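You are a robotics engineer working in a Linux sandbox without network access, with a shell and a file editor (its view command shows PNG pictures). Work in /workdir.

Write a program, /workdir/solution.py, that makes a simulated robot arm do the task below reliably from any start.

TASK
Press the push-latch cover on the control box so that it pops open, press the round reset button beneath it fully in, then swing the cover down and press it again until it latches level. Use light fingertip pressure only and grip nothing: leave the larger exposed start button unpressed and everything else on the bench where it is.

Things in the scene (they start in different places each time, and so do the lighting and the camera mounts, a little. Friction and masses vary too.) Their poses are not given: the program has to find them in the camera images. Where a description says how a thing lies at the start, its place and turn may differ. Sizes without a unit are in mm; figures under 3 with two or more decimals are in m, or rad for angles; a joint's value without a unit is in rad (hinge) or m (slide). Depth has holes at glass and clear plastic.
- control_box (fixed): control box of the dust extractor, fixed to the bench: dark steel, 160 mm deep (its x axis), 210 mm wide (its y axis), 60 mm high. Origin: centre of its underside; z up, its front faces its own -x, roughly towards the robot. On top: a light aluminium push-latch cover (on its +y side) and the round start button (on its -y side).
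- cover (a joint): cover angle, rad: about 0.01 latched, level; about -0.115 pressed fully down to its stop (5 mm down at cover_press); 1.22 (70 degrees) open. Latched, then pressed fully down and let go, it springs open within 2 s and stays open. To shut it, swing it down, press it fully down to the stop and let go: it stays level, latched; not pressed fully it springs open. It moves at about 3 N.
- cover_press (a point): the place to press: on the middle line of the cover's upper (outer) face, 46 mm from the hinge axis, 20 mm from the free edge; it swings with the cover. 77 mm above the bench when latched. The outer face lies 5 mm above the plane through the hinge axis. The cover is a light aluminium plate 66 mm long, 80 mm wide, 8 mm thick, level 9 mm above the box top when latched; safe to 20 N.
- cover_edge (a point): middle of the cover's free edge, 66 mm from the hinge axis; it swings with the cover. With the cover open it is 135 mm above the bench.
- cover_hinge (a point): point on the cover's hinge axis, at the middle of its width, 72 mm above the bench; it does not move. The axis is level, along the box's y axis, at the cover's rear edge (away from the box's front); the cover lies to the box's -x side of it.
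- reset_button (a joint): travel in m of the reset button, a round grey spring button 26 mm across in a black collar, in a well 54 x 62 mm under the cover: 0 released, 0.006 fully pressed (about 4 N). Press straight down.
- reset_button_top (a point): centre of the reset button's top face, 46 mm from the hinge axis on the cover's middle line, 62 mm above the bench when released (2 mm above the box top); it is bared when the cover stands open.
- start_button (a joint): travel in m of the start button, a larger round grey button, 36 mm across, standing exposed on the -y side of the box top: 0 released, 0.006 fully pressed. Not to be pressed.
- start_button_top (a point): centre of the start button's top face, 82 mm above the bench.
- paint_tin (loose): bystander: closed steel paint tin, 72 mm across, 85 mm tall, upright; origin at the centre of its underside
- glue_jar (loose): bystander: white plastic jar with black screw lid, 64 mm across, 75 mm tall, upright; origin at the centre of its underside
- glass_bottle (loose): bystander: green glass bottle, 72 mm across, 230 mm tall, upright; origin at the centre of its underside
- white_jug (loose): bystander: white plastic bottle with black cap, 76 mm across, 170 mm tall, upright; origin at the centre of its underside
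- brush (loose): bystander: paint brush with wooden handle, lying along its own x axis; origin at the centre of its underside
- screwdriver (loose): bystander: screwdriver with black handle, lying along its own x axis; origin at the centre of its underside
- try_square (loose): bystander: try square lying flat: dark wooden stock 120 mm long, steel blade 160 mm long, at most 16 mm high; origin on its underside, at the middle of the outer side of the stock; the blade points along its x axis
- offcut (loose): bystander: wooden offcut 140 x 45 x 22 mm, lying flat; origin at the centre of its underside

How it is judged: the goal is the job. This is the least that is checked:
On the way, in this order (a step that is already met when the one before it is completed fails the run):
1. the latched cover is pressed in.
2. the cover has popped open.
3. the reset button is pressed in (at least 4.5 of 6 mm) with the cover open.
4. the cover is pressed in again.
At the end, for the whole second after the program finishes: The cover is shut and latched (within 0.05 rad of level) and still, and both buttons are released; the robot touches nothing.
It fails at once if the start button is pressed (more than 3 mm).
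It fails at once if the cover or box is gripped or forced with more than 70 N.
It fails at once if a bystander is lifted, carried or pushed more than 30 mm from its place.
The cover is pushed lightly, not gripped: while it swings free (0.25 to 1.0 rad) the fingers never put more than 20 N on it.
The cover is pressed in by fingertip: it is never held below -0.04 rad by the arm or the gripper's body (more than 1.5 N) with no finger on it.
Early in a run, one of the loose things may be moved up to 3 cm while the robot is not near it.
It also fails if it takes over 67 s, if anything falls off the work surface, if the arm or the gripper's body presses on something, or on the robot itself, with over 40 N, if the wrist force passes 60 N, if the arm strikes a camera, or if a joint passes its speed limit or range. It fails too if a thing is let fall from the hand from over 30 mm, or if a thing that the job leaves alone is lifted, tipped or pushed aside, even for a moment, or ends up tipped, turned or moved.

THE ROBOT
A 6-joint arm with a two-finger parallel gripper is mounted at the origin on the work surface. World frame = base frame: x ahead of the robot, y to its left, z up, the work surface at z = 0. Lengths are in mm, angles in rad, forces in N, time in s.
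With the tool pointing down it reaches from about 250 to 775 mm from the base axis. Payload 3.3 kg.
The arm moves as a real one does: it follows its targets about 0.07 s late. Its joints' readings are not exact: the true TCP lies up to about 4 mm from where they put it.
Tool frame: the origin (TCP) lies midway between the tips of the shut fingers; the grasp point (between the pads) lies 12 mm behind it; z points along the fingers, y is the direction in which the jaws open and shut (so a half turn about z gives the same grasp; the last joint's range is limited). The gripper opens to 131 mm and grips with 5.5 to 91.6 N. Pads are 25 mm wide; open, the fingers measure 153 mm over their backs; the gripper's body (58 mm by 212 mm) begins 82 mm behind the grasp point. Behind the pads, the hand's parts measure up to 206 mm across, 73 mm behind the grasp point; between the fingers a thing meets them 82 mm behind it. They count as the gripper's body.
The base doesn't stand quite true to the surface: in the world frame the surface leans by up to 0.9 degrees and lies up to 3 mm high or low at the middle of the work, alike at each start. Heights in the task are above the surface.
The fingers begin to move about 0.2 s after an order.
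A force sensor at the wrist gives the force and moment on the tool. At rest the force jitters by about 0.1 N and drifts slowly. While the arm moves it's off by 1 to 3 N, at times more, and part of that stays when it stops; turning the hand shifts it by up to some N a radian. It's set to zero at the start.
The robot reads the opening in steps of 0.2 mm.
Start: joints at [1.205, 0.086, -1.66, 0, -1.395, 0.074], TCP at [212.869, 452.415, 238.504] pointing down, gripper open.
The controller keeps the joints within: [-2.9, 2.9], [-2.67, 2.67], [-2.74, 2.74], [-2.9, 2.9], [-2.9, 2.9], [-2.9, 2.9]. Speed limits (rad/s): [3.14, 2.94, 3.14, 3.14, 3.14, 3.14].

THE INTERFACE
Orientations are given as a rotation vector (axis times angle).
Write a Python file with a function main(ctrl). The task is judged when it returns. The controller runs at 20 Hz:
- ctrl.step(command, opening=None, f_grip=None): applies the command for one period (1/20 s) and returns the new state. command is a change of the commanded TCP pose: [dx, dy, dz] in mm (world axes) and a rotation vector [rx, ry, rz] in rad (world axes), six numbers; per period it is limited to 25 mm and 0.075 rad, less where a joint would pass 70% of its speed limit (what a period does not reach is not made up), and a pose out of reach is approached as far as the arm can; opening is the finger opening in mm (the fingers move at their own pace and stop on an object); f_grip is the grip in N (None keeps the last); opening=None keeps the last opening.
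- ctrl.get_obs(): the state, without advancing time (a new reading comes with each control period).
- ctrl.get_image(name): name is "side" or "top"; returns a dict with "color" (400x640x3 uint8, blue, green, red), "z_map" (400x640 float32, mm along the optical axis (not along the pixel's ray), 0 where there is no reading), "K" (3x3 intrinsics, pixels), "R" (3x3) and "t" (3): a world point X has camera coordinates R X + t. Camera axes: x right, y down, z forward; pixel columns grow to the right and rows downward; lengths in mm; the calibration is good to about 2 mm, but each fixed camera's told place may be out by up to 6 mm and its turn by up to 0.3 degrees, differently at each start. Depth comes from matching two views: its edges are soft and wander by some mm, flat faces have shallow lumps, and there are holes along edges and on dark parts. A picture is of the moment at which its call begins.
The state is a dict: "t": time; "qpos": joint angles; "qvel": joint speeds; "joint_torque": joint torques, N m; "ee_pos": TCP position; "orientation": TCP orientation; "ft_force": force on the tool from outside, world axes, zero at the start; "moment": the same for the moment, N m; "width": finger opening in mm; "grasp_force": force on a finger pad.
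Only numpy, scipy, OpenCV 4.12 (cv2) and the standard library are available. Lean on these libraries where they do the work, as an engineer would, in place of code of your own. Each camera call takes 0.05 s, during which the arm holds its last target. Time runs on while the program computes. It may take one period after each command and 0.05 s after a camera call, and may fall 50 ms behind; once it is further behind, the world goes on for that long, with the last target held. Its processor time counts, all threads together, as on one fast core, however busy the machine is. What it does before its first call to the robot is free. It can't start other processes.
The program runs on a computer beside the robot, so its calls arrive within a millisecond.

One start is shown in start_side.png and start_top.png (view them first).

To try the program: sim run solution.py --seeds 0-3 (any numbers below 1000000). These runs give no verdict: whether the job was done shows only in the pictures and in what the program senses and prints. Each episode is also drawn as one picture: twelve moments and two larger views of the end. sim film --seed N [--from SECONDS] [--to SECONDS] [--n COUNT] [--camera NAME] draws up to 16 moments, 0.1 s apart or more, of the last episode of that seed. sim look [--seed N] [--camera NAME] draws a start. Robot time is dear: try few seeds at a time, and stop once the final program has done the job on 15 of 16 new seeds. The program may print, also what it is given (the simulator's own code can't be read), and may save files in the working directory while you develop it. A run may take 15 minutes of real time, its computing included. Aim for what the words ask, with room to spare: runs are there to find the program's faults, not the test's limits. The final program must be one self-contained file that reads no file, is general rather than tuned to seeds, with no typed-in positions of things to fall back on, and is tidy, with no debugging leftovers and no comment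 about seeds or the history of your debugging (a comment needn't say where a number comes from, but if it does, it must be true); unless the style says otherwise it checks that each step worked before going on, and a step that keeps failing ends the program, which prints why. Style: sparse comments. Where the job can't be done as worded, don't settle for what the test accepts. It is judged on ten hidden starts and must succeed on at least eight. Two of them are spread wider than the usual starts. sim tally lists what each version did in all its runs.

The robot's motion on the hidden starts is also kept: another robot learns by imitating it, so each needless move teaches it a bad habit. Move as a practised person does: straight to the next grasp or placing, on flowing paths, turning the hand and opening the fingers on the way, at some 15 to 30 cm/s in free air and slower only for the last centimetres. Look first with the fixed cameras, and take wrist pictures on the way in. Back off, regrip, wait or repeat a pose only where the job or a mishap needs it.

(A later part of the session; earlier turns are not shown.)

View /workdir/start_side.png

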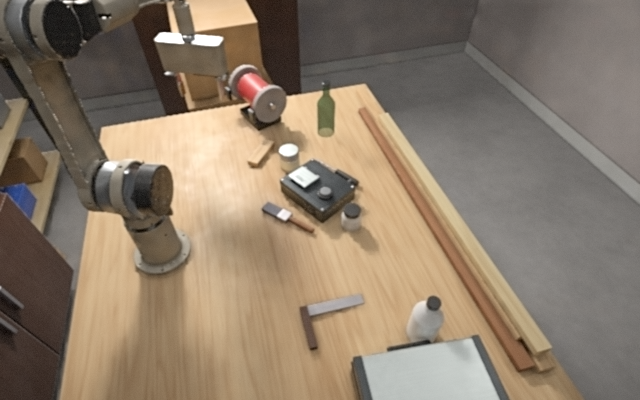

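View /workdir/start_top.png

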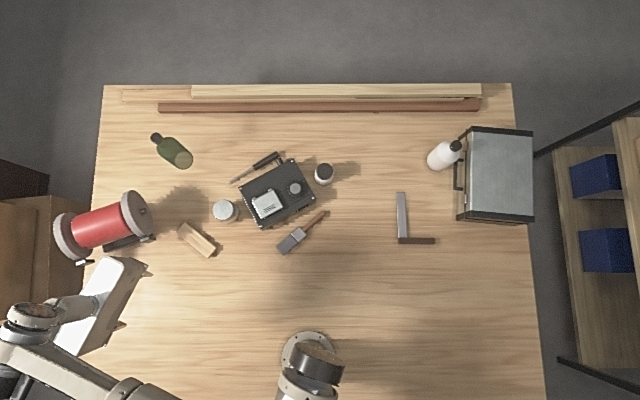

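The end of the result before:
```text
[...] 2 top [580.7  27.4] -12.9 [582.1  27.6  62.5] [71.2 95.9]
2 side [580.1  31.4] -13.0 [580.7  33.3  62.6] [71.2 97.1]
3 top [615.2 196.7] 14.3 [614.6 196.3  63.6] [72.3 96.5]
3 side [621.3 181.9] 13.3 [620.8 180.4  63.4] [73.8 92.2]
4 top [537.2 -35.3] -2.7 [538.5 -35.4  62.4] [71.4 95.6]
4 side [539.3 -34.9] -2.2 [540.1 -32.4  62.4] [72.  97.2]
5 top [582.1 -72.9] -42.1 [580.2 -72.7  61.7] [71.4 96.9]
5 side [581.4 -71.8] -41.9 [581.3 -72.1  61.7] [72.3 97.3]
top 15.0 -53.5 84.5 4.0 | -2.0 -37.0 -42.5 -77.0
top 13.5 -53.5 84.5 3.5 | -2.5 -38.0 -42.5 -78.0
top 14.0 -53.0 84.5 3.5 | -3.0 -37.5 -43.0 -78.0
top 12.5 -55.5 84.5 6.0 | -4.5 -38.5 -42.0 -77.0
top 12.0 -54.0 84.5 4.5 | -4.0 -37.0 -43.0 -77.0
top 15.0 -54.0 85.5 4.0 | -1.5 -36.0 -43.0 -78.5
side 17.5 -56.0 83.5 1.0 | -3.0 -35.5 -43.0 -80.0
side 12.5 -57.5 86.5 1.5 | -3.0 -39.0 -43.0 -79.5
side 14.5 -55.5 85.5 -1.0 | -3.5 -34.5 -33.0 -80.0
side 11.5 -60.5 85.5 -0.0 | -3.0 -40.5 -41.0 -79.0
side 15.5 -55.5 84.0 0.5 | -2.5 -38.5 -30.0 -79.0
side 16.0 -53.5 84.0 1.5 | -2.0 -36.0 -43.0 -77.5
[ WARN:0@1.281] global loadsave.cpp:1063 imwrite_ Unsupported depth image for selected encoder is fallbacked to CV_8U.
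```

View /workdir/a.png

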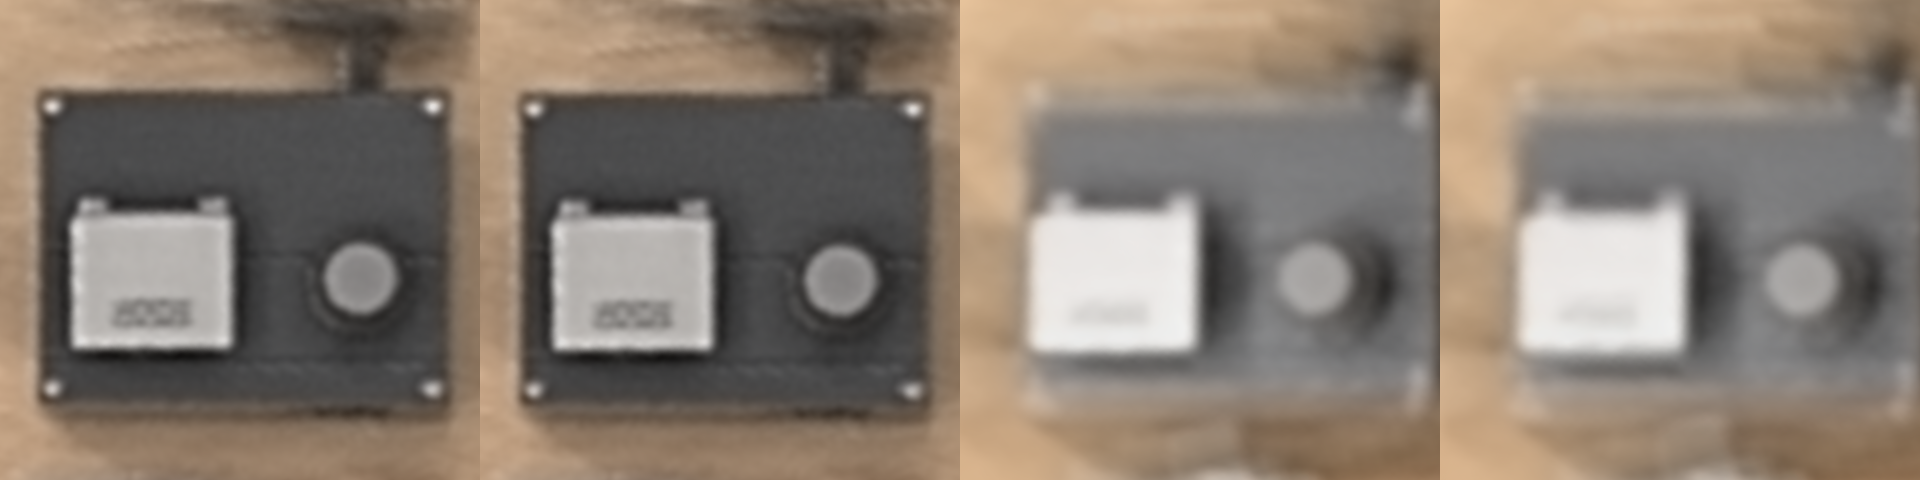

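```bash
cd /workdir; cat > e1.py <<'E'
import pickle,numpy as np,cv2
from scipy import ndimage,optimize
from scipy.spatial.transform import Rotation as Rot
def main(ctrl):
    o=ctrl.get_obs();S={'p':o['ee_pos'].copy(),'r':Rot.from_rotvec(o['orientation'])};log=[];ims={}
    def step(p,r=None,tag=''):
        r=r or S['r'];o=ctrl.step(np.r_[p-S['p'],(r*S['r'].inv()).as_rotvec()],opening=0,f_grip=20);S['p']=p.copy();S['r']=r
        log.append((tag,o['t'],p.copy(),o['ee_pos'],o['ft_force'],o['moment'],o['width'],o['qpos']));return o
    def move(p,T,r=None,tag='mv'):
        p0,r0=S['p'],S['r'];n=int(T*20);w=((r or r0)*r0.inv()).as_rotvec()
        for i in range(1,n+1):
            s=i/n;s=s*s*(3-2*s);step(p0+s*(p-p0),Rot.from_rotvec(w*s)*r0,tag)
    def snap(k): ims[k]=(ctrl.get_obs(),ctrl.get_image('side'),ctrl.get_image('top'))
    def press(tag,v=.4,F=9,n=70):
        f0=np.mean([step(S['p'],tag=tag)['ft_force'] for _ in range(3)],0)
        for i in range(n):
            o=step(S['p']-[0,0,v],tag=tag)
            if o['ft_force'][2]-f0[2]>F:break
        for _ in range(3):o=step(S['p'],tag=tag)
        print(tag,o['ee_pos'].round(1),(o['ft_force']-f0).round(1))
    C=np.array([541.5,-35.5,1.5]);a=np.radians(-30.5);B=Rot.from_euler('z',a)
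    L=lambda x,y,z:C+B.apply([x+13,y+45,z])
    down=B*Rot.from_euler('x',np.pi)
    snap('start')
    move(L(-46,0,130),2.8,down);snap('hi');move(L(-46,0,90),.6);snap('lo');press('cover');snap('pressed')
    move(L(-46,0,85),.5,tag='up');move(L(-95,0,100),.6,tag='up')
    for i in range(8):
        move(S['p'],.2,tag='wait');snap('w%d'%i)
    move(L(-50,0,72),.8)
    for dx,dy in[(-46,0),(-52,0),(-58,0),(-41,0),(-46,6),(-46,12),(-46,18),(-46,-6),(-46,-12),(-46,-18)]:
        move(L(dx,dy,68),.3);press('b%d_%d'%(dx,dy),F=8,n=45);snap('b%d_%d'%(dx,dy));move(L(dx,dy,68),.3)
    move(L(-55,0,150),.7);move(L(15,0,150),.7);move(L(15,0,120),.5);snap('behind')
    for th in np.linspace(1.45,.25,40):
        x=-46*np.cos(th)+5*np.sin(th)+12*np.sin(th);z=72+46*np.sin(th)+5*np.cos(th)
        if th==1.45: move(L(x,0,z),.3)
        step(L(x,0,z),tag='arc')
    move(L(-46,0,84),.3,tag='arc');press('close');move(L(-46,0,110),1,tag='up2');move(S['p'],1,tag='w');snap('end')
    pickle.dump((log,ims),open('e1.pkl','wb'))
E
sim run e1.py --seeds 0; ls pics; python3 -c "
import pickle,numpy as np
np.set_printoptions(suppress=True,precision=2,linewidth=150)
log,_=pickle.load(open('e1.pkl','rb'))
for l in log:
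  if l[0] in('cover','up','b-46_0','arc','close','up2') or l[1]<3.6:print(l[0],round(l[1],2),round(l[2][2],2),l[3],l[4],l[5],l[6])
"
```

```text
seed 0: stopped at 44.85 s: the program stopped with an error, or used up its computing time (44.85 s)
  peaks (forces smoothed over 0.04 s; joint_speed as a share of its limit): {'wrist_N': 14.9, 'joint_speed': 0.21}
  printed:
    Traceback (most recent call last):
      File "/workdir/e1.py", line 38, in main
        pickle.dump((log,ims),open('e1.pkl','wb'))
        ~~~~~~~~~~~^^^^^^^^^^^^^^^^^^^^^^^^^^^^^^^
    OSError: [Errno 27] File too large
    cover [535.9  20.1  74.6] [-5.4  3.8 12.9]
    b-46_0 [536.5  20.3  58.1] [-0.5  2.3 14.6]
    b-52_0 [530.8  23.4  58.2] [-3.6  0.4 13.8]
    b-58_0 [525.6  26.5  62.5] [-3.6  0.7 14.9]
    b-41_0 [540.2  17.7  58.1] [-4.4  3.8 13.5]
    b-46_6 [539.6  25.6  58.1] [ 1.1  0.9 13.6]
    b-46_12 [542.5  30.9  58.1] [-1.2  2.6 13.5]
    b-46_18 [545.4  35.7  54.3] [-1.4  1.7 13.4]
    b-46_-6 [533.6  15.1  58.1] [ 2.6  2.5 14.3]
    b-46_-12 [529.9   9.8  58.1] [-3.7  2.  13.1]
    b-46_-18 [526.7   4.6  58.1] [-4.4  1.1 13.1]
    close [536.   20.5  74.6] [-4.9  5.2 11.6]
seed 0 drawn, picture: /workdir/pics/film_7_0.png
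1 run
film_7_0.png
Traceback (most recent call last):
  File "<string>", line 4, in <module>
    log,_=pickle.load(open('e1.pkl','rb'))
          ~~~~~~~~~~~^^^^^^^^^^^^^^^^^^^^^
_pickle.UnpicklingError: pickle data was truncated
```

View /workdir/pics/film_7_0.png

```bash
cd /workdir; ls -la e1.pkl; cat > rec.py <<'E'
import pickle,numpy as np
np.set_printoptions(suppress=True,precision=2,linewidth=150)
u=pickle._Unpickler(open('e1.pkl','rb'))
try:u.load()
except Exception as e:print(e)
log=u.memo[0]
ims={}
allst=[x for s in u.metastack+[u.stack] for x in s]
for i,x in enumerate(allst):
    if isinstance(x,str) and i+1<len(allst) and isinstance(allst[i+1],tuple) and len(allst[i+1])==3 and isinstance(allst[i+1][0],dict):ims[x]=allst[i+1]
print(list(ims));pickle.dump((log,ims),open('e1r.pkl','wb'))
for l in log:
  if l[0] in('cover','up','b-46_0','arc','close','up2') or l[1]<3.6:print(l[0],round(l[1],2),round(l[2][2],2),l[3],l[4],l[5],round(l[6],1))
E
python3 rec.py
```

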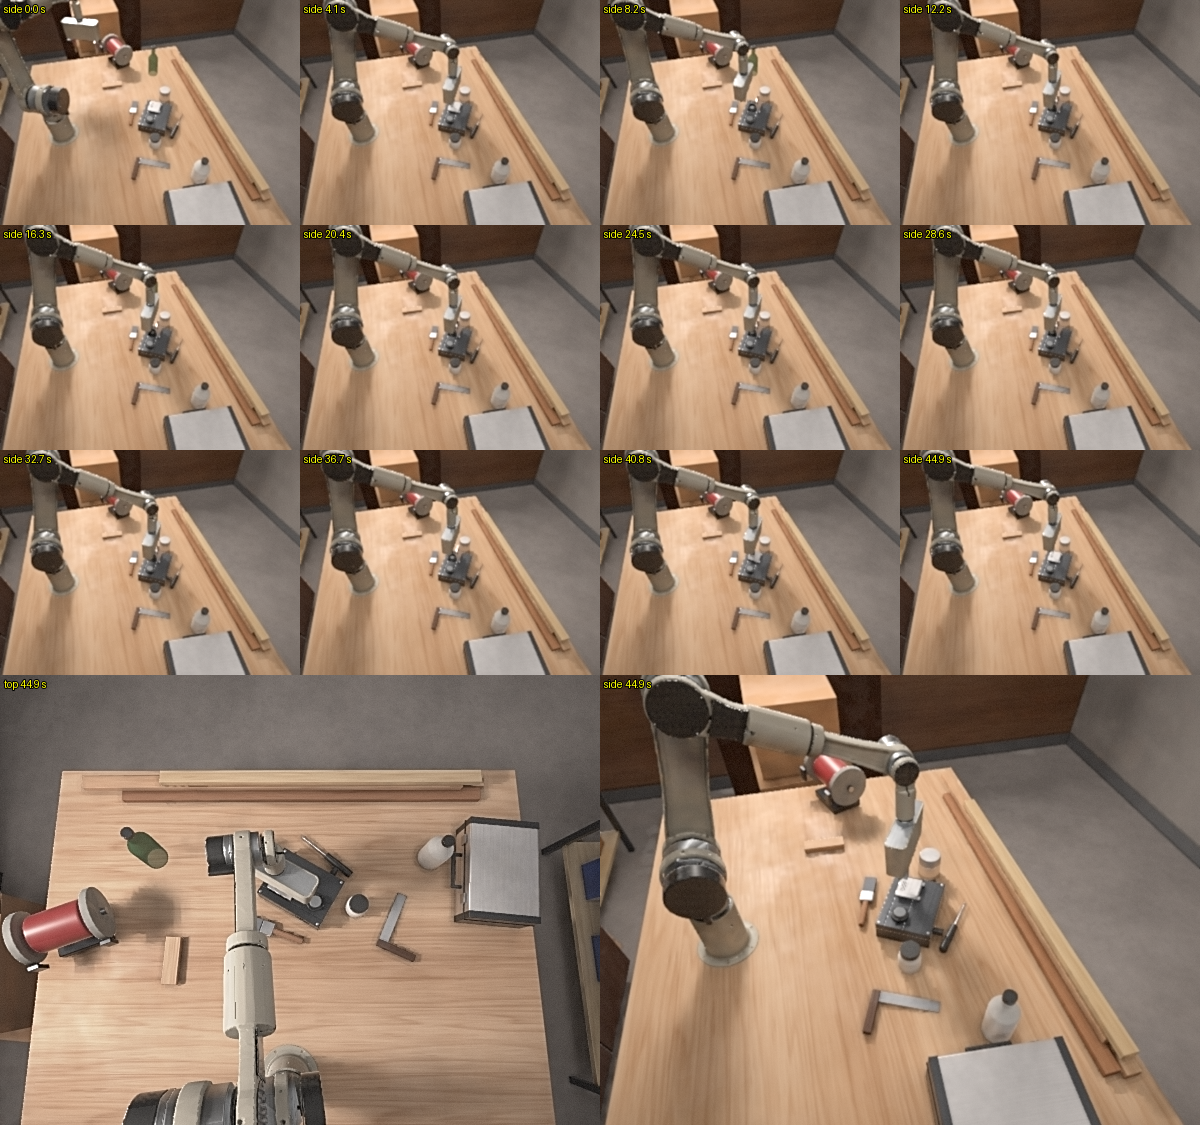

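```text
-rw-r--r-- 1 agent agent 67108864 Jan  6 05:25 e1.pkl

['start', 'hi', 'lo', 'pressed', 'w0', 'w1', 'w2', 'w3', 'w4', 'w5', 'w6', 'w7', 'b-46_0', 'b-52_0', 'b-58_0', 'b-41_0', 'b-46_6', 'b-46_12']
mv 0.15 237.97 [212.75 452.22 238.07] [-0.03  0.11 -0.07] [0. 0. 0.] 131.2
mv 0.2 237.68 [212.75 452.22 238.07] [-0.28 -0.03 -0.28] [0.   0.   0.01] 131.2
mv 0.25 237.19 [213.08 451.95 238.  ] [-0.57  0.6   0.14] [0.06 0.04 0.  ] 131.2
mv 0.3 236.52 [214.1  450.43 237.54] [-0.7   0.93  0.32] [0.08 0.04 0.01] 131.2
mv 0.35 235.68 [215.82 447.69 236.72] [-0.38  1.47  0.53] [0.04 0.05 0.  ] 126.1
mv 0.4 234.67 [218.31 444.32 235.76] [-0.72  0.65  0.36] [0.05 0.03 0.01] 116.7
mv 0.45 233.5 [221.4  440.19 234.76] [0.02 0.53 0.48] [ 0.04  0.03 -0.01] 105.8
mv 0.5 232.17 [224.99 435.39 233.74] [-0.26  0.4   0.29] [0.03 0.02 0.  ] 94.3
mv 0.55 230.7 [229.07 430.03 232.64] [-0.26  0.52 -0.73] [0.03 0.02 0.  ] 82.8
mv 0.6 229.09 [233.59 424.14 231.37] [-0.61  0.16  0.12] [0.02 0.02 0.  ] 71.2
mv 0.65 227.35 [238.5  417.7  229.92] [-0.27  1.09  0.25] [ 0.03  0.02 -0.  ] 59.4
mv 0.7 225.49 [243.75 410.73 228.29] [-0.64  0.2   0.14] [0.02 0.01 0.  ] 47.8
mv 0.75 223.51 [249.31 403.26 226.5 ] [-0.83 -0.29  0.74] [ 0.02  0.01 -0.  ] 36.1
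mv 0.8 221.42 [255.2  395.35 224.58] [-0.32  0.44 -0.18] [0.02 0.01 0.01] 24.3
mv 0.85 219.23 [261.42 387.   222.54] [ 0.39 -0.58  0.24] [ 0.02 -0.   -0.  ] 12.7
mv 0.9 216.95 [267.93 378.24 220.39] [-0.1  -0.32 -0.05] [ 0.02 -0.01 -0.01] 4.5
mv 0.95 214.57 [274.74 369.08 218.16] [ 0.   -0.67 -0.41] [ 0.01  0.   -0.  ] 1.6
mv 1.0 212.12 [281.82 359.56 215.83] [ 0.67  0.16 -0.57] [ 0.01 -0.   -0.  ] 0.5
mv 1.05 209.59 [289.15 349.71 213.43] [ 0.5  -0.01  0.23] [ 0.01 -0.01 -0.  ] 0.5
mv 1.1 207.0 [296.7  339.56 210.95] [ 0.73 -0.11 -0.22] [ 0.   -0.02 -0.  ] 0.5
mv 1.15 204.35 [304.46 329.13 208.41] [ 1.22 -0.1  -0.06] [-0.01 -0.02 -0.01] 0.5
mv 1.2 201.65 [312.41 318.46 205.8 ] [ 1.57  0.52 -0.41] [-0.01 -0.02 -0.  ] 0.5
mv 1.25 198.91 [320.52 307.57 203.14] [ 0.64 -0.25 -0.02] [-0.01 -0.03 -0.01] 0.5
mv 1.3 196.13 [328.77 296.49 200.43] [ 0.14 -0.61 -0.26] [-0.01 -0.03 -0.01] 0.5
mv 1.35 193.32 [337.13 285.26 197.68] [ 0.78  0.1  -1.1 ] [-0.02 -0.03 -0.  ] 0.5
mv 1.4 190.49 [345.61 273.91 195.01] [ 1.28  0.55 -0.69] [-0.01 -0.04 -0.  ] 0.5
mv 1.45 187.64 [354.22 262.51 192.83] [ 1.14 -1.52 -0.36] [-0.03 -0.04 -0.01] 0.5
mv 1.5 184.79 [362.97 251.11 191.  ] [ 1.46 -0.08  0.08] [-0.03 -0.03 -0.01] 0.5
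mv 1.55 181.93 [371.76 239.66 188.93] [ 1.29 -0.38  0.43] [-0.03 -0.03 -0.01] 0.5
mv 1.6 179.09 [380.5  228.15 186.46] [ 1.46 -0.15  0.3 ] [-0.04 -0.04 -0.02] 0.5
mv 1.65 176.26 [389.09 216.55 183.61] [ 1.87 -0.24  1.2 ] [-0.03 -0.06 -0.02] 0.5
mv 1.7 173.45 [397.14 204.68 180.15] [ 1.91 -1.07  0.14] [-0.04 -0.06 -0.02] 0.5
mv 1.75 170.67 [404.6  192.63 176.2 ] [ 1.68 -0.73 -0.65] [-0.06 -0.04 -0.01] 0.5
mv 1.8 167.92 [412.09 180.83 172.48] [ 0.9  -1.16 -0.64] [-0.08 -0.03 -0.02] 0.5
mv 1.85 165.22 [420.05 169.53 169.37] [ 2.2  -1.58 -0.71] [-0.07 -0.05 -0.02] 0.5
mv 1.9 162.57 [428.26 158.59 166.67] [ 2.16 -1.72 -0.14] [-0.08 -0.05 -0.02] 0.5
mv 1.95 159.98 [436.42 147.89 164.12] [ 2.94 -1.74 -0.43] [-0.07 -0.07 -0.02] 0.5
mv 2.0 157.45 [444.38 137.39 161.61] [ 1.93 -2.1   0.28] [-0.08 -0.06 -0.02] 0.5
mv 2.05 155.0 [452.09 127.12 159.11] [ 2.8  -1.93  0.02] [-0.09 -0.07 -0.02] 0.5
mv 2.1 152.63 [459.57 117.12 156.64] [ 1.72 -2.07  0.54] [-0.08 -0.06 -0.02] 0.5
mv 2.15 150.34 [466.81 107.43 154.25] [ 1.43 -1.63 -0.54] [-0.09 -0.07 -0.03] 0.5
mv 2.2 148.15 [473.79  98.08 151.93] [ 0.99 -2.55 -0.06] [-0.09 -0.06 -0.02] 0.5
mv 2.25 146.06 [480.51  89.11 149.72] [ 2.17 -2.32  0.43] [-0.1  -0.07 -0.03] 0.5
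mv 2.3 144.08 [486.94  80.54 147.6 ] [ 1.86 -1.74  0.36] [-0.1  -0.07 -0.03] 0.5
mv 2.35 142.22 [493.04  72.39 145.59] [ 2.05 -2.57 -0.24] [-0.11 -0.08 -0.03] 0.5
mv 2.4 140.48 [498.8   64.71 143.69] [ 2.   -2.58 -0.56] [-0.11 -0.08 -0.03] 0.5
mv 2.45 138.87 [504.19  57.52 141.91] [ 1.81 -2.1  -0.41] [-0.12 -0.07 -0.03] 0.5
mv 2.5 137.4 [509.23  50.86 140.26] [ 1.45 -2.91 -0.16] [-0.12 -0.06 -0.03] 0.5
mv 2.55 136.08 [514.13  44.84 138.78] [ 1.74 -2.97 -0.29] [-0.13 -0.06 -0.03] 0.5
mv 2.6 134.91 [518.87  39.49 137.43] [ 1.7  -3.35 -0.11] [-0.13 -0.07 -0.03] 0.5
mv 2.65 133.9 [523.16  34.77 136.14] [ 2.39 -2.96 -0.08] [-0.13 -0.08 -0.03] 0.5
mv 2.7 133.05 [526.82  30.65 134.92] [ 2.09 -2.5  -0.59] [-0.13 -0.08 -0.02] 0.5
mv 2.75 132.38 [529.81  27.18 133.83] [ 2.15 -2.62 -0.57] [-0.13 -0.09 -0.03] 0.5
mv 2.8 131.9 [532.15  24.38 132.93] [ 2.52 -3.14 -0.62] [-0.14 -0.09 -0.03] 0.5
mv 2.85 131.6 [533.9   22.29 132.26] [ 2.01 -3.52 -0.05] [-0.14 -0.08 -0.04] 0.5
mv 2.9 131.5 [535.05  20.94 131.85] [ 2.39 -3.41 -0.14] [-0.14 -0.09 -0.03] 0.5
mv 3.05 130.71 [535.73  20.29 131.69] [ 1.81 -2.69  0.07] [-0.1  -0.04 -0.03] 0.5
mv 3.1 128.54 [536.16  20.33 131.68] [ 1.58 -2.4   0.35] [-0.11 -0.03 -0.03] 0.5
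mv 3.15 125.25 [537.38  20.38 131.28] [ 1.56 -2.8   0.12] [-0.1  -0.02 -0.03] 0.5
mv 3.2 121.13 [538.94  20.44 129.79] [ 1.88 -2.99  1.2 ] [-0.1  -0.09 -0.03] 0.5
mv 3.25 116.45 [539.57  20.47 126.38] [ 2.31 -2.9   1.38] [-0.09 -0.09 -0.03] 0.5
mv 3.3 111.5 [539.09  20.42 121.28] [ 2.04 -2.93  0.33] [-0.09 -0.06 -0.04] 0.5
mv 3.35 106.55 [538.09  20.31 115.32] [ 1.56 -3.36  0.36] [-0.1  -0.05 -0.03] 0.5
mv 3.4 101.87 [537.1   20.21 109.28] [ 1.32 -3.03  0.02] [-0.09 -0.03 -0.03] 0.5
mv 3.45 97.75 [536.38  20.13 103.69] [ 1.44 -2.73 -0.09] [-0.1  -0.04 -0.03] 0.5
mv 3.5 94.46 [535.94  20.08  98.89] [ 1.96 -2.46 -0.94] [-0.09 -0.04 -0.04] 0.5
mv 3.55 92.29 [535.7   20.06  95.07] [ 1.92 -3.12 -1.  ] [-0.09 -0.05 -0.03] 0.5
cover 3.75 91.5 [535.59  20.05  90.97] [ 1.95 -2.69 -0.1 ] [-0.09 -0.06 -0.03] 0.5
cover 3.8 91.5 [535.59  20.05  90.97] [ 1.76 -2.72 -0.09] [-0.1  -0.06 -0.03] 0.5
cover 3.85 91.5 [535.59  20.05  90.97] [ 1.62 -2.7  -0.01] [-0.09 -0.06 -0.03] 0.5
cover 3.9 91.1 [535.58  20.05  90.96] [ 1.76 -3.   -0.21] [-0.1  -0.06 -0.03] 0.5
cover 3.95 90.7 [535.72  20.06  90.97] [ 1.64 -2.68 -0.14] [-0.09 -0.05 -0.03] 0.5
cover 4.0 90.3 [536.08  20.1   90.97] [ 1.39 -2.52 -0.17] [-0.1  -0.07 -0.02] 0.5
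cover 4.05 89.9 [536.38  20.13  90.97] [ 1.71 -2.77 -0.22] [-0.09 -0.05 -0.03] 0.5
cover 4.1 89.5 [536.62  20.16  90.94] [ 1.72 -2.85  0.15] [-0.08 -0.06 -0.03] 0.5
cover 4.15 89.1 [536.68  20.16  90.77] [ 1.52 -2.48  0.09] [-0.09 -0.05 -0.03] 0.5
cover 4.2 88.7 [536.63  20.16  90.53] [ 1.73 -2.66  0.12] [-0.09 -0.05 -0.02] 0.5
cover 4.25 88.3 [536.57  20.15  90.28] [ 1.78 -2.68  0.08] [-0.09 -0.05 -0.03] 0.5
cover 4.3 87.9 [536.54  20.15  89.95] [ 1.8  -2.73  0.19] [-0.1  -0.05 -0.03] 0.5
cover 4.35 87.5 [536.48  20.14  89.45] [ 1.72 -2.97 -0.04] [-0.09 -0.05 -0.03] 0.5
cover 4.4 87.1 [536.39  20.13  88.85] [ 1.38 -2.62  0.13] [-0.1  -0.05 -0.03] 0.5
cover 4.45 86.7 [536.29  20.12  88.23] [ 1.81 -2.56 -0.2 ] [-0.1  -0.05 -0.04] 0.5
cover 4.5 86.3 [536.2   20.11  87.63] [ 1.89 -2.74  0.  ] [-0.1  -0.05 -0.03] 0.5
cover 4.55 85.9 [536.14  20.11  87.08] [ 1.89 -2.49  0.05] [-0.09 -0.05 -0.03] 0.5
cover 4.6 85.5 [536.1   20.1   86.59] [ 1.88 -2.56 -0.02] [-0.1  -0.05 -0.03] 0.5
cover 4.65 85.1 [536.08  20.1   86.13] [ 1.85 -2.58 -0.07] [-0.1  -0.05 -0.03] 0.5
cover 4.7 84.7 [536.07  20.1   85.7 ] [ 1.54 -2.63  0.1 ] [-0.09 -0.05 -0.02] 0.5
cover 4.75 84.3 [536.06  20.1   85.28] [ 1.69 -3.04  0.31] [-0.1  -0.05 -0.03] 0.5
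cover 4.8 83.9 [536.06  20.1   84.87] [ 1.77 -2.68 -0.18] [-0.1  -0.05 -0.03] 0.5
cover 4.85 83.5 [536.05  20.1   84.46] [ 1.77 -3.04 -0.14] [-0.09 -0.05 -0.03] 0.5
cover 4.9 83.1 [536.05  20.1   84.05] [ 1.83 -2.68 -0.1 ] [-0.09 -0.05 -0.02] 0.5
cover 4.95 82.7 [536.04  20.1   83.65] [ 1.84 -2.55 -0.1 ] [-0.09 -0.05 -0.04] 0.5
cover 5.0 82.3 [536.04  20.09  83.24] [ 1.66 -2.73  0.09] [-0.1  -0.05 -0.02] 0.5
cover 5.05 81.9 [536.04  20.1   82.84] [ 1.51 -2.8   0.08] [-0.1  -0.06 -0.03] 0.5
cover 5.1 81.5 [536.03  20.09  82.43] [ 1.57 -2.79 -0.19] [-0.09 -0.05 -0.03] 0.5
cover 5.15 81.1 [536.03  20.1   82.03] [ 1.36 -2.8  -0.19] [-0.1  -0.05 -0.03] 0.5
cover 5.2 80.7 [536.03  20.1   81.63] [ 1.5  -2.88 -0.2 ] [-0.1  -0.05 -0.03] 0.5
cover 5.25 80.3 [536.03  20.09  81.23] [ 1.51 -3.28  0.05] [-0.11 -0.05 -0.03] 0.5
cover 5.3 79.9 [536.03  20.1   80.83] [ 1.9  -2.66 -0.18] [-0.1  -0.06 -0.03] 0.5
cover 5.35 79.5 [536.03  20.1   80.43] [ 1.87 -2.44  0.43] [-0.09 -0.05 -0.03] 0.5
cover 5.4 79.1 [536.03  20.1   80.03] [ 1.55 -2.48 -0.23] [-0.09 -0.05 -0.03] 0.5
cover 5.45 78.7 [536.02  20.1   79.67] [ 1.22 -2.44  1.47] [-0.01  0.06 -0.03] 0.5
cover 5.5 78.3 [536.    20.11  79.33] [ 0.72 -2.16  1.37] [ 0.07  0.13 -0.03] 0.5
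cover 5.55 77.9 [535.97  20.11  78.96] [ 0.78 -1.65  2.29] [ 0.16  0.16 -0.02] 0.5
cover 5.6 77.5 [535.96  20.11  78.58] [ 0.15 -1.74  2.44] [ 0.17  0.24 -0.03] 0.5
cover 5.65 77.1 [535.93  20.11  78.18] [-0.11 -0.99  2.88] [ 0.24  0.29 -0.04] 0.5
cover 5.7 76.7 [535.91  20.12  77.78] [-0.3  -0.67  2.82] [ 0.32  0.34 -0.04] 0.5
cover 5.75 76.3 [535.88  20.12  77.34] [-0.17 -0.53  2.88] [ 0.41  0.37 -0.03] 0.5
cover 5.8 75.9 [535.86  20.12  76.9 ] [-0.42 -0.03  2.86] [ 0.47  0.41 -0.03] 0.5
cover 5.85 75.5 [535.85  20.12  76.46] [-0.29 -0.24  2.82] [ 0.45  0.39 -0.03] 0.5
cover 5.9 75.1 [535.84  20.12  76.03] [-0.53 -0.33  3.1 ] [ 0.46  0.44 -0.03] 0.5
cover 5.95 74.7 [535.83  20.12  75.6 ] [-0.41 -0.16  2.92] [ 0.47  0.46 -0.03] 0.5
cover 6.0 74.3 [535.83  20.12  75.19] [-0.31 -0.03  3.11] [ 0.46  0.47 -0.03] 0.5
cover 6.05 73.9 [535.82  20.12  74.78] [-1.56  0.23  5.09] [ 0.55  0.6  -0.03] 0.5
cover 6.1 73.5 [535.83  20.13  74.64] [-2.75  1.22 11.82] [ 0.64  0.85 -0.03] 0.5
cover 6.15 73.5 [535.85  20.13  74.62] [-3.37  0.91 12.63] [ 0.65  1.03 -0.04] 0.5
cover 6.2 73.5 [535.86  20.13  74.62] [-3.55  1.11 12.84] [ 0.65  1.03 -0.04] 0.5
cover 6.25 73.5 [535.85  20.13  74.62] [-3.64  1.12 12.81] [ 0.65  1.03 -0.03] 0.5
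up 6.4 73.86 [535.85  20.13  74.62] [-3.68  0.9  12.7 ] [ 0.65  1.03 -0.04] 0.5
up 6.45 74.85 [535.85  20.13  74.62] [-3.68  1.08 12.75] [ 0.65  1.03 -0.04] 0.5
up 6.5 76.31 [535.85  20.13  74.62] [-3.44  1.25 12.79] [ 0.65  1.03 -0.04] 0.5
up 6.55 78.08 [535.85  20.13  74.62] [-3.53  0.99 12.78] [ 0.64  1.02 -0.03] 0.5
up 6.6 80.0 [535.75  20.12  74.71] [0.63 0.73 8.71] [ 0.63  0.13 -0.02] 0.5
up 6.65 81.92 [535.49  20.04  75.11] [ 3.53 -2.33  1.17] [ 0.04 -0.44 -0.01] 0.5
up 6.7 83.69 [534.68  19.88  76.15] [ 3.23 -2.51  0.84] [-0.05 -0.31 -0.02] 0.5
up 6.75 85.15 [533.93  19.76  78.07] [ 2.26 -2.82  0.7 ] [-0.11 -0.2  -0.02] 0.5
up 6.8 86.14 [534.03  19.74  80.52] [ 1.45 -3.29  0.63] [-0.2  -0.02 -0.03] 0.5
up 6.85 86.5 [534.48  19.77  82.85] [ 1.54 -3.48  1.7 ] [-0.23  0.11 -0.01] 0.5
up 6.9 86.8 [535.    19.82  84.57] [ 0.85 -3.63  2.12] [-0.23  0.1  -0.02] 0.5
up 6.95 87.61 [535.27  19.92  85.8 ] [ 1.26 -4.1   0.22] [-0.32  0.   -0.02] 0.5
up 7.0 88.84 [535.51  20.81  87.71] [ 3.27 -3.88  0.67] [-0.33 -0.24 -0.03] 0.5
up 7.05 90.39 [533.93  22.63  89.62] [ 3.98 -4.27  1.24] [-0.28 -0.35 -0.03] 0.5
up 7.1 92.14 [529.77  25.14  91.24] [ 3.16 -3.12  1.12] [-0.2  -0.25 -0.03] 0.5
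up 7.15 94.0 [523.96  28.08  92.76] [ 2.81 -2.92  0.98] [-0.18 -0.21 -0.03] 0.5
up 7.2 95.86 [517.75  31.29  94.44] [ 1.98 -2.98  0.45] [-0.15 -0.17 -0.03] 0.5
up 7.25 97.61 [511.74  34.58  96.3 ] [ 1.15 -2.46 -0.7 ] [-0.09 -0.02 -0.03] 0.5
up 7.3 99.16 [506.21  37.73  98.19] [ 1.26 -2.62 -0.13] [-0.09 -0.01 -0.04] 0.5
up 7.35 100.39 [501.5   40.57  99.96] [ 1.72 -2.28  0.7 ] [-0.07 -0.01 -0.04] 0.5
up 7.4 101.2 [497.77  42.91 101.47] [ 1.01 -2.27  0.74] [-0.06  0.   -0.03] 0.5
up 7.45 101.5 [495.17  44.57 102.55] [ 0.95 -1.99  0.44] [-0.05  0.02 -0.03] 0.5
b-46_0 11.0 69.5 [536.03  20.35  70.18] [ 2.23 -2.81 -0.56] [-0.1  -0.08 -0.03] 0.5
b-46_0 11.05 69.5 [536.01  20.22  69.73] [ 1.94 -2.73 -0.24] [-0.1  -0.06 -0.03] 0.5
b-46_0 11.1 69.5 [536.    20.21  69.68] [ 1.83 -2.95  0.19] [-0.1  -0.06 -0.03] 0.5
b-46_0 11.15 69.1 [535.99  20.21  69.68] [ 1.73 -2.71 -0.19] [-0.1  -0.06 -0.03] 0.5
b-46_0 11.2 68.7 [536.11  20.22  69.68] [ 1.6  -2.63 -0.04] [-0.09 -0.05 -0.03] 0.5
b-46_0 11.25 68.3 [536.48  20.26  69.68] [ 1.71 -2.78 -0.04] [-0.09 -0.05 -0.03] 0.5
b-46_0 11.3 67.9 [536.75  20.29  69.58] [ 1.58 -2.86  0.14] [-0.09 -0.05 -0.03] 0.5
b-46_0 11.35 67.5 [536.92  20.3   69.32] [ 1.51 -2.72 -0.  ] [-0.09 -0.04 -0.03] 0.5
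b-46_0 11.4 67.1 [537.07  20.32  68.98] [ 1.52 -2.86  0.24] [-0.09 -0.05 -0.03] 0.5
b-46_0 11.45 66.7 [537.21  20.34  68.61] [ 1.51 -2.7  -0.15] [-0.1  -0.04 -0.04] 0.5
b-46_0 11.5 66.3 [537.35  20.35  68.26] [ 1.56 -2.62 -0.38] [-0.09 -0.05 -0.03] 0.5
b-46_0 11.55 65.9 [537.51  20.37  67.93] [ 1.89 -2.48  0.09] [-0.1  -0.04 -0.03] 0.5
b-46_0 11.6 65.5 [537.67  20.38  67.62] [ 1.52 -2.71  0.04] [-0.09 -0.04 -0.03] 0.5
b-46_0 11.65 65.1 [537.84  20.4   67.32] [ 1.86 -2.52  0.39] [-0.1  -0.07 -0.03] 0.5
b-46_0 11.7 64.7 [537.81  20.4   66.89] [ 1.78 -2.87  0.06] [-0.09 -0.07 -0.03] 0.5
b-46_0 11.75 64.3 [537.5   20.37  66.28] [ 1.91 -3.13  0.23] [-0.09 -0.05 -0.04] 0.5
b-46_0 11.8 63.9 [537.11  20.32  65.61] [ 1.89 -2.65  0.19] [-0.1  -0.05 -0.03] 0.5
b-46_0 11.85 63.5 [536.77  20.29  64.97] [ 1.53 -2.95  0.12] [-0.1  -0.05 -0.04] 0.5
b-46_0 11.9 63.1 [536.56  20.27  64.4 ] [ 2.09 -2.79  0.56] [-0.06 -0.13 -0.03] 0.5
b-46_0 11.95 62.7 [536.57  20.27  63.98] [ 2.21 -2.68  0.98] [-0.05 -0.09 -0.03] 0.5
b-46_0 12.0 62.3 [536.56  20.27  63.61] [ 2.15 -2.51  1.45] [-0.02 -0.12 -0.04] 0.5
b-46_0 12.05 61.9 [536.55  20.27  63.22] [ 1.97 -2.33  1.43] [-0.   -0.14 -0.04] 0.5
b-46_0 12.1 61.5 [536.54  20.27  62.81] [ 2.25 -2.39  1.57] [ 0.03 -0.16 -0.03] 0.5
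b-46_0 12.15 61.1 [536.53  20.27  62.39] [ 2.68 -2.14  1.95] [ 0.06 -0.21 -0.04] 0.5
b-46_0 12.2 60.7 [536.52  20.27  61.97] [ 2.78 -2.01  2.36] [ 0.09 -0.25 -0.03] 0.5
b-46_0 12.25 60.3 [536.52  20.27  61.55] [ 2.87 -1.59  2.4 ] [ 0.12 -0.27 -0.04] 0.5
b-46_0 12.3 59.9 [536.51  20.27  61.14] [ 2.69 -1.49  2.38] [ 0.16 -0.31 -0.04] 0.5
b-46_0 12.35 59.5 [536.5   20.27  60.73] [ 3.21 -1.47  2.67] [ 0.18 -0.33 -0.04] 0.5
b-46_0 12.4 59.1 [536.49  20.28  60.32] [ 2.91 -1.28  3.02] [ 0.22 -0.36 -0.04] 0.5
b-46_0 12.45 58.7 [536.48  20.27  59.91] [ 3.07 -1.32  3.3 ] [ 0.25 -0.39 -0.05] 0.5
b-46_0 12.5 58.3 [536.47  20.28  59.5 ] [ 3.66 -1.05  3.51] [ 0.27 -0.42 -0.05] 0.5
b-46_0 12.55 57.9 [536.47  20.28  59.1 ] [ 3.63 -0.97  3.73] [ 0.3  -0.45 -0.05] 0.5
b-46_0 12.6 57.5 [536.46  20.28  58.69] [ 4.08 -0.83  3.88] [ 0.33 -0.48 -0.04] 0.5
b-46_0 12.65 57.1 [536.46  20.28  58.3 ] [ 3.7  -0.4   5.97] [ 0.44 -0.46 -0.05] 0.5
b-46_0 12.7 56.7 [536.47  20.3   58.15] [ 2.58 -0.47 12.96] [ 0.41 -0.16 -0.04] 0.5
b-46_0 12.75 56.7 [536.49  20.3   58.12] [ 1.45 -0.6  14.54] [ 0.41  0.04 -0.04] 0.5
b-46_0 12.8 56.7 [536.49  20.3   58.12] [ 1.56 -0.38 14.57] [ 0.41  0.04 -0.04] 0.5
b-46_0 12.85 56.7 [536.49  20.3   58.12] [ 1.46 -0.56 14.45] [ 0.41  0.05 -0.04] 0.5
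arc 38.7 119.77 [584.56 -10.89 118.05] [ 1.65 -2.71 -0.33] [-0.09 -0.03 -0.03] 0.5
arc 38.75 119.73 [584.53 -10.88 118.51] [ 2.11 -2.87 -0.16] [-0.13 -0.08 -0.03] 0.5
arc 38.8 119.64 [584.35 -10.44 119.  ] [ 2.44 -2.94  0.27] [-0.12 -0.1  -0.03] 0.5
arc 38.85 119.52 [583.44  -9.53 119.31] [ 2.12 -2.95  0.03] [-0.1  -0.08 -0.03] 0.5
arc 38.9 119.35 [582.04  -8.42 119.45] [ 1.83 -2.93  0.42] [-0.1  -0.07 -0.03] 0.5
arc 38.95 119.13 [580.57  -7.28 119.5 ] [ 2.03 -2.34  0.18] [-0.09 -0.06 -0.03] 0.5
arc 39.0 118.87 [579.2   -6.17 119.47] [ 1.51 -2.74  0.25] [-0.09 -0.05 -0.03] 0.5
arc 39.05 118.57 [578.02  -5.17 119.36] [ 1.97 -3.85  0.05] [-0.36 -0.14 -0.02] 0.5
arc 39.1 118.23 [576.87  -4.27 119.16] [ 2.46 -3.85 -0.12] [-0.42 -0.24 -0.02] 0.5
arc 39.15 117.85 [575.61  -3.4  118.86] [ 2.65 -3.75 -0.65] [-0.42 -0.29 -0.03] 0.5
arc 39.2 117.42 [574.31  -2.54 118.47] [ 2.46 -3.92 -0.78] [-0.41 -0.3  -0.02] 0.5
arc 39.25 116.95 [573.01  -1.69 118.03] [ 2.64 -3.86 -0.41] [-0.39 -0.32 -0.03] 0.5
arc 39.3 116.44 [571.7   -0.85 117.55] [ 2.92 -3.83 -0.36] [-0.37 -0.34 -0.03] 0.5
arc 39.35 115.89 [570.41  -0.03 117.05] [ 2.88 -3.68 -0.32] [-0.35 -0.37 -0.03] 0.5
arc 39.4 115.3 [569.13   0.77 116.51] [ 3.19 -4.1  -0.01] [-0.34 -0.38 -0.03] 0.5
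arc 39.45 114.67 [567.85   1.56 115.95] [ 2.83 -3.91 -0.06] [-0.33 -0.4  -0.04] 0.5
arc 39.5 114.0 [566.58   2.33 115.33] [ 2.93 -3.59 -0.17] [-0.32 -0.41 -0.03] 0.5
arc 39.55 113.29 [565.32   3.09 114.69] [ 3.45 -3.66 -0.43] [-0.31 -0.41 -0.04] 0.5
arc 39.6 112.55 [564.06   3.83 113.99] [ 3.44 -3.36  0.03] [-0.31 -0.43 -0.04] 0.5
arc 39.65 111.76 [562.81   4.56 113.26] [ 3.45 -3.44 -0.04] [-0.3  -0.44 -0.04] 0.5
arc 39.7 110.95 [561.57   5.29 112.48] [ 3.87 -3.72  0.12] [-0.3  -0.44 -0.04] 0.5
arc 39.75 110.09 [560.34   6.   111.67] [ 3.57 -3.81  0.01] [-0.3  -0.45 -0.04] 0.5
arc 39.8 109.2 [559.12   6.7  110.82] [ 3.09 -3.63 -0.17] [-0.29 -0.45 -0.04] 0.5
arc 39.85 108.28 [557.92   7.4  109.94] [ 3.59 -3.83  0.28] [-0.29 -0.45 -0.03] 0.5
arc 39.9 107.32 [556.74   8.08 109.03] [ 3.94 -3.62  0.29] [-0.3  -0.45 -0.03] 0.5
arc 39.95 106.34 [555.58   8.75 108.07] [ 3.61 -3.58  0.31] [-0.3  -0.45 -0.03] 0.5
arc 40.0 105.32 [554.44   9.42 107.09] [ 3.63 -3.38  0.31] [-0.31 -0.45 -0.04] 0.5
arc 40.05 104.27 [553.32  10.07 106.08] [ 3.17 -3.24  0.38] [-0.31 -0.45 -0.04] 0.5
arc 40.1 103.19 [552.22  10.71 105.03] [ 3.16 -3.8   0.54] [-0.31 -0.45 -0.04] 0.5
arc 40.15 102.09 [551.15  11.34 103.96] [ 3.32 -3.57  0.39] [-0.31 -0.44 -0.03] 0.5
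arc 40.2 100.95 [550.1   11.95 102.86] [ 3.68 -3.54  0.86] [-0.31 -0.45 -0.04] 0.5
arc 40.25 99.8 [549.07  12.55 101.73] [ 3.26 -3.81  0.92] [-0.32 -0.44 -0.04] 0.5
arc 40.3 98.61 [548.07  13.14 100.58] [ 3.23 -3.25  0.8 ] [-0.31 -0.44 -0.04] 0.5
arc 40.35 97.4 [547.09  13.71  99.4 ] [ 3.75 -3.81  0.73] [-0.3  -0.43 -0.03] 0.5
arc 40.4 96.17 [546.14  14.27  98.19] [ 3.48 -3.59  1.06] [-0.3  -0.43 -0.04] 0.5
arc 40.45 94.92 [545.23  14.81  96.96] [ 3.48 -3.58  0.82] [-0.3  -0.43 -0.04] 0.5
arc 40.5 93.65 [544.34  15.33  95.71] [ 3.68 -3.82  1.09] [-0.3  -0.42 -0.03] 0.5
arc 40.55 92.36 [543.5   15.84  94.45] [ 3.93 -3.83  1.33] [-0.33 -0.46 -0.04] 0.5
arc 40.6 91.05 [542.71  16.32  93.18] [ 3.67 -3.49  1.17] [-0.33 -0.47 -0.04] 0.5
arc 40.65 89.73 [541.94  16.79  91.9 ] [ 3.64 -4.02  1.7 ] [-0.32 -0.46 -0.04] 0.5
arc 40.7 89.41 [541.14  17.23  90.62] [ 3.67 -3.93  1.12] [-0.27 -0.45 -0.03] 0.5
arc 40.75 88.63 [540.35  17.56  89.69] [ 3.29 -3.61  1.09] [-0.22 -0.39 -0.04] 0.5
arc 40.8 87.61 [539.66  17.97  89.  ] [ 3.22 -3.9   1.16] [-0.31 -0.37 -0.03] 0.5
arc 40.85 86.6 [538.85  18.55  88.23] [ 3.11 -3.63  1.31] [-0.3  -0.38 -0.04] 0.5
arc 40.9 85.81 [537.76  19.23  87.31] [ 3.45 -3.56  1.48] [-0.26 -0.37 -0.03] 0.5
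arc 40.95 85.5 [536.56  19.84  86.44] [ 2.78 -3.44  0.82] [-0.21 -0.34 -0.04] 0.5
close 41.0 85.5 [535.67  20.22  85.88] [ 2.56 -3.02  0.72] [-0.18 -0.31 -0.03] 0.5
close 41.05 85.5 [535.39  20.34  85.74] [ 2.82 -3.31  0.89] [-0.21 -0.29 -0.04] 0.5
close 41.1 85.5 [535.4   20.35  85.74] [ 2.62 -3.39  1.14] [-0.23 -0.25 -0.03] 0.5
close 41.15 85.1 [535.43  20.35  85.74] [ 2.33 -3.24  1.39] [-0.24 -0.2  -0.03] 0.5
close 41.2 84.7 [535.5   20.36  85.73] [ 1.64 -3.21  1.25] [-0.23 -0.   -0.02] 0.5
close 41.25 84.3 [535.6   20.37  85.73] [ 0.78 -3.22  1.18] [-0.21  0.17 -0.02] 0.5
close 41.3 83.9 [535.82  20.4   85.72] [ 0.62 -2.9   1.38] [-0.15  0.24 -0.02] 0.5
close 41.35 83.5 [536.18  20.44  85.73] [ 0.63 -3.02  1.26] [-0.13  0.23 -0.02] 0.5
close 41.4 83.1 [536.53  20.48  85.71] [ 0.64 -3.16  1.81] [-0.13  0.24 -0.01] 0.5
close 41.45 82.7 [536.68  20.5   85.57] [ 0.65 -2.94  1.82] [-0.1   0.26 -0.01] 0.5
close 41.5 82.3 [536.7   20.51  85.33] [ 0.24 -2.46  1.77] [-0.04  0.27 -0.02] 0.5
close 41.55 81.9 [536.67  20.51  84.88] [ 0.26 -1.97  1.97] [ 0.07  0.26 -0.02] 0.5
close 41.6 81.5 [536.63  20.51  84.21] [ 0.74 -1.65  1.8 ] [ 0.14  0.22 -0.03] 0.5
close 41.65 81.1 [536.57  20.51  83.45] [ 0.58 -1.61  1.62] [ 0.19  0.18 -0.03] 0.5
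close 41.7 80.7 [536.51  20.5   82.69] [ 1.13 -1.35  1.76] [ 0.23  0.13 -0.03] 0.5
close 41.75 80.3 [536.44  20.5   81.98] [ 1.17 -0.98  1.66] [ 0.24  0.1  -0.03] 0.5
close 41.8 79.9 [536.38  20.49  81.35] [ 1.29 -1.45  1.95] [ 0.25  0.07 -0.04] 0.5
close 41.85 79.5 [536.34  20.48  80.8 ] [ 0.88 -1.21  1.51] [ 0.24  0.05 -0.04] 0.5
close 41.9 79.1 [536.29  20.48  80.3 ] [ 1.47 -1.59  1.8 ] [ 0.25  0.03 -0.03] 0.5
close 41.95 78.7 [536.25  20.48  79.83] [ 1.53 -1.53  1.64] [ 0.24  0.01 -0.04] 0.5
close 42.0 78.3 [536.22  20.47  79.39] [ 1.66 -1.22  1.89] [ 0.25  0.01 -0.03] 0.5
close 42.05 77.9 [536.19  20.47  78.96] [ 1.63 -1.17  1.67] [ 0.23  0.01 -0.03] 0.5
close 42.1 77.5 [536.16  20.47  78.56] [ 1.26 -1.17  2.46] [ 0.24  0.04 -0.03] 0.5
close 42.15 77.1 [536.13  20.47  78.18] [ 1.09 -0.68  2.73] [ 0.31  0.08 -0.03] 0.5
close 42.2 76.7 [536.1   20.47  77.77] [ 0.94 -0.15  2.52] [ 0.38  0.1  -0.03] 0.5
close 42.25 76.3 [536.06  20.47  77.35] [ 1.2  -0.26  2.7 ] [ 0.44  0.13 -0.02] 0.5
close 42.3 75.9 [536.04  20.48  76.92] [ 0.89 -0.12  2.73] [ 0.51  0.14 -0.02] 0.5
close 42.35 75.5 [536.01  20.48  76.5 ] [0.78 0.19 2.89] [ 0.57  0.16 -0.02] 0.5
close 42.4 75.1 [536.    20.47  76.08] [0.63 0.27 3.01] [ 0.53  0.16 -0.02] 0.5
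close 42.45 74.7 [535.98  20.47  75.66] [0.62 0.16 2.87] [ 0.56  0.18 -0.02] 0.5
close 42.5 74.3 [535.97  20.48  75.25] [0.4  0.26 2.79] [ 0.59  0.19 -0.02] 0.5
close 42.55 73.9 [535.96  20.47  74.83] [0.34 0.59 3.51] [ 0.64  0.21 -0.02] 0.5
close 42.6 73.5 [535.98  20.49  74.64] [-1.34  1.49 11.32] [ 0.83  0.52 -0.02] 0.5
close 42.65 73.5 [535.99  20.49  74.61] [-2.09  1.58 12.74] [ 0.85  0.68 -0.02] 0.5
close 42.7 73.5 [535.99  20.49  74.61] [-1.92  1.8  12.84] [ 0.84  0.67 -0.02] 0.5
close 42.75 73.5 [535.99  20.49  74.62] [-2.27  1.96 12.54] [ 0.84  0.68 -0.02] 0.5
up2 42.8 73.78 [535.99  20.49  74.62] [-1.96  1.75 12.77] [ 0.84  0.68 -0.02] 0.5
up2 42.85 74.56 [535.99  20.49  74.61] [-1.96  1.69 12.77] [ 0.84  0.68 -0.02] 0.5
up2 42.9 75.81 [535.99  20.49  74.62] [-2.01  1.95 12.76] [ 0.84  0.68 -0.02] 0.5
up2 42.95 77.45 [535.99  20.49  74.62] [-1.87  1.88 13.17] [ 0.84  0.68 -0.02] 0.5
up2 43.0 79.44 [535.93  20.48  74.64] [ 0.23  1.7  11.48] [ 0.85  0.2  -0.01] 0.5
up2 43.05 81.71 [535.66  20.4   74.95] [ 3.5  -1.72  1.23] [ 0.08 -0.35 -0.02] 0.5
up2 43.1 84.21 [534.58  20.27  75.83] [ 3.08 -3.    0.36] [-0.09 -0.3  -0.02] 0.5
up2 43.15 86.88 [533.38  20.14  77.85] [ 2.12 -2.54 -0.26] [-0.11 -0.15 -0.02] 0.5
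up2 43.2 89.66 [533.08  20.11  80.99] [ 1.39 -2.39 -0.51] [-0.1  -0.03 -0.03] 0.5
up2 43.25 92.5 [533.63  20.17  84.84] [ 1.61 -2.86 -0.09] [-0.09 -0.05 -0.03] 0.5
up2 43.3 95.34 [534.46  20.26  88.93] [ 1.99 -3.4   0.68] [-0.1  -0.07 -0.03] 0.5
up2 43.35 98.12 [535.16  20.33  92.89] [ 1.75 -2.31  0.41] [-0.09 -0.06 -0.03] 0.5
up2 43.4 100.79 [535.61  20.38  96.52] [ 2.14 -3.03  0.24] [-0.1  -0.06 -0.03] 0.5
up2 43.45 103.29 [535.85  20.41  99.76] [ 1.89 -2.5   0.01] [-0.09 -0.06 -0.03] 0.5
up2 43.5 105.56 [535.97  20.42 102.62] [ 2.06 -2.52  0.26] [-0.09 -0.06 -0.02] 0.5
up2 43.55 107.55 [536.02  20.42 105.13] [ 1.65 -2.59 -0.11] [-0.09 -0.05 -0.03] 0.5
up2 43.6 109.19 [536.06  20.43 107.32] [ 1.71 -2.76  0.08] [-0.09 -0.05 -0.03] 0.5
up2 43.65 110.44 [536.09  20.43 109.14] [ 1.71 -2.58  0.18] [-0.09 -0.05 -0.04] 0.5
up2 43.7 111.22 [536.13  20.43 110.56] [ 1.75 -2.61  0.4 ] [-0.09 -0.06 -0.03] 0.5
up2 43.75 111.5 [536.16  20.44 111.52] [ 1.3  -2.63  0.32] [-0.09 -0.05 -0.03] 0.5
```

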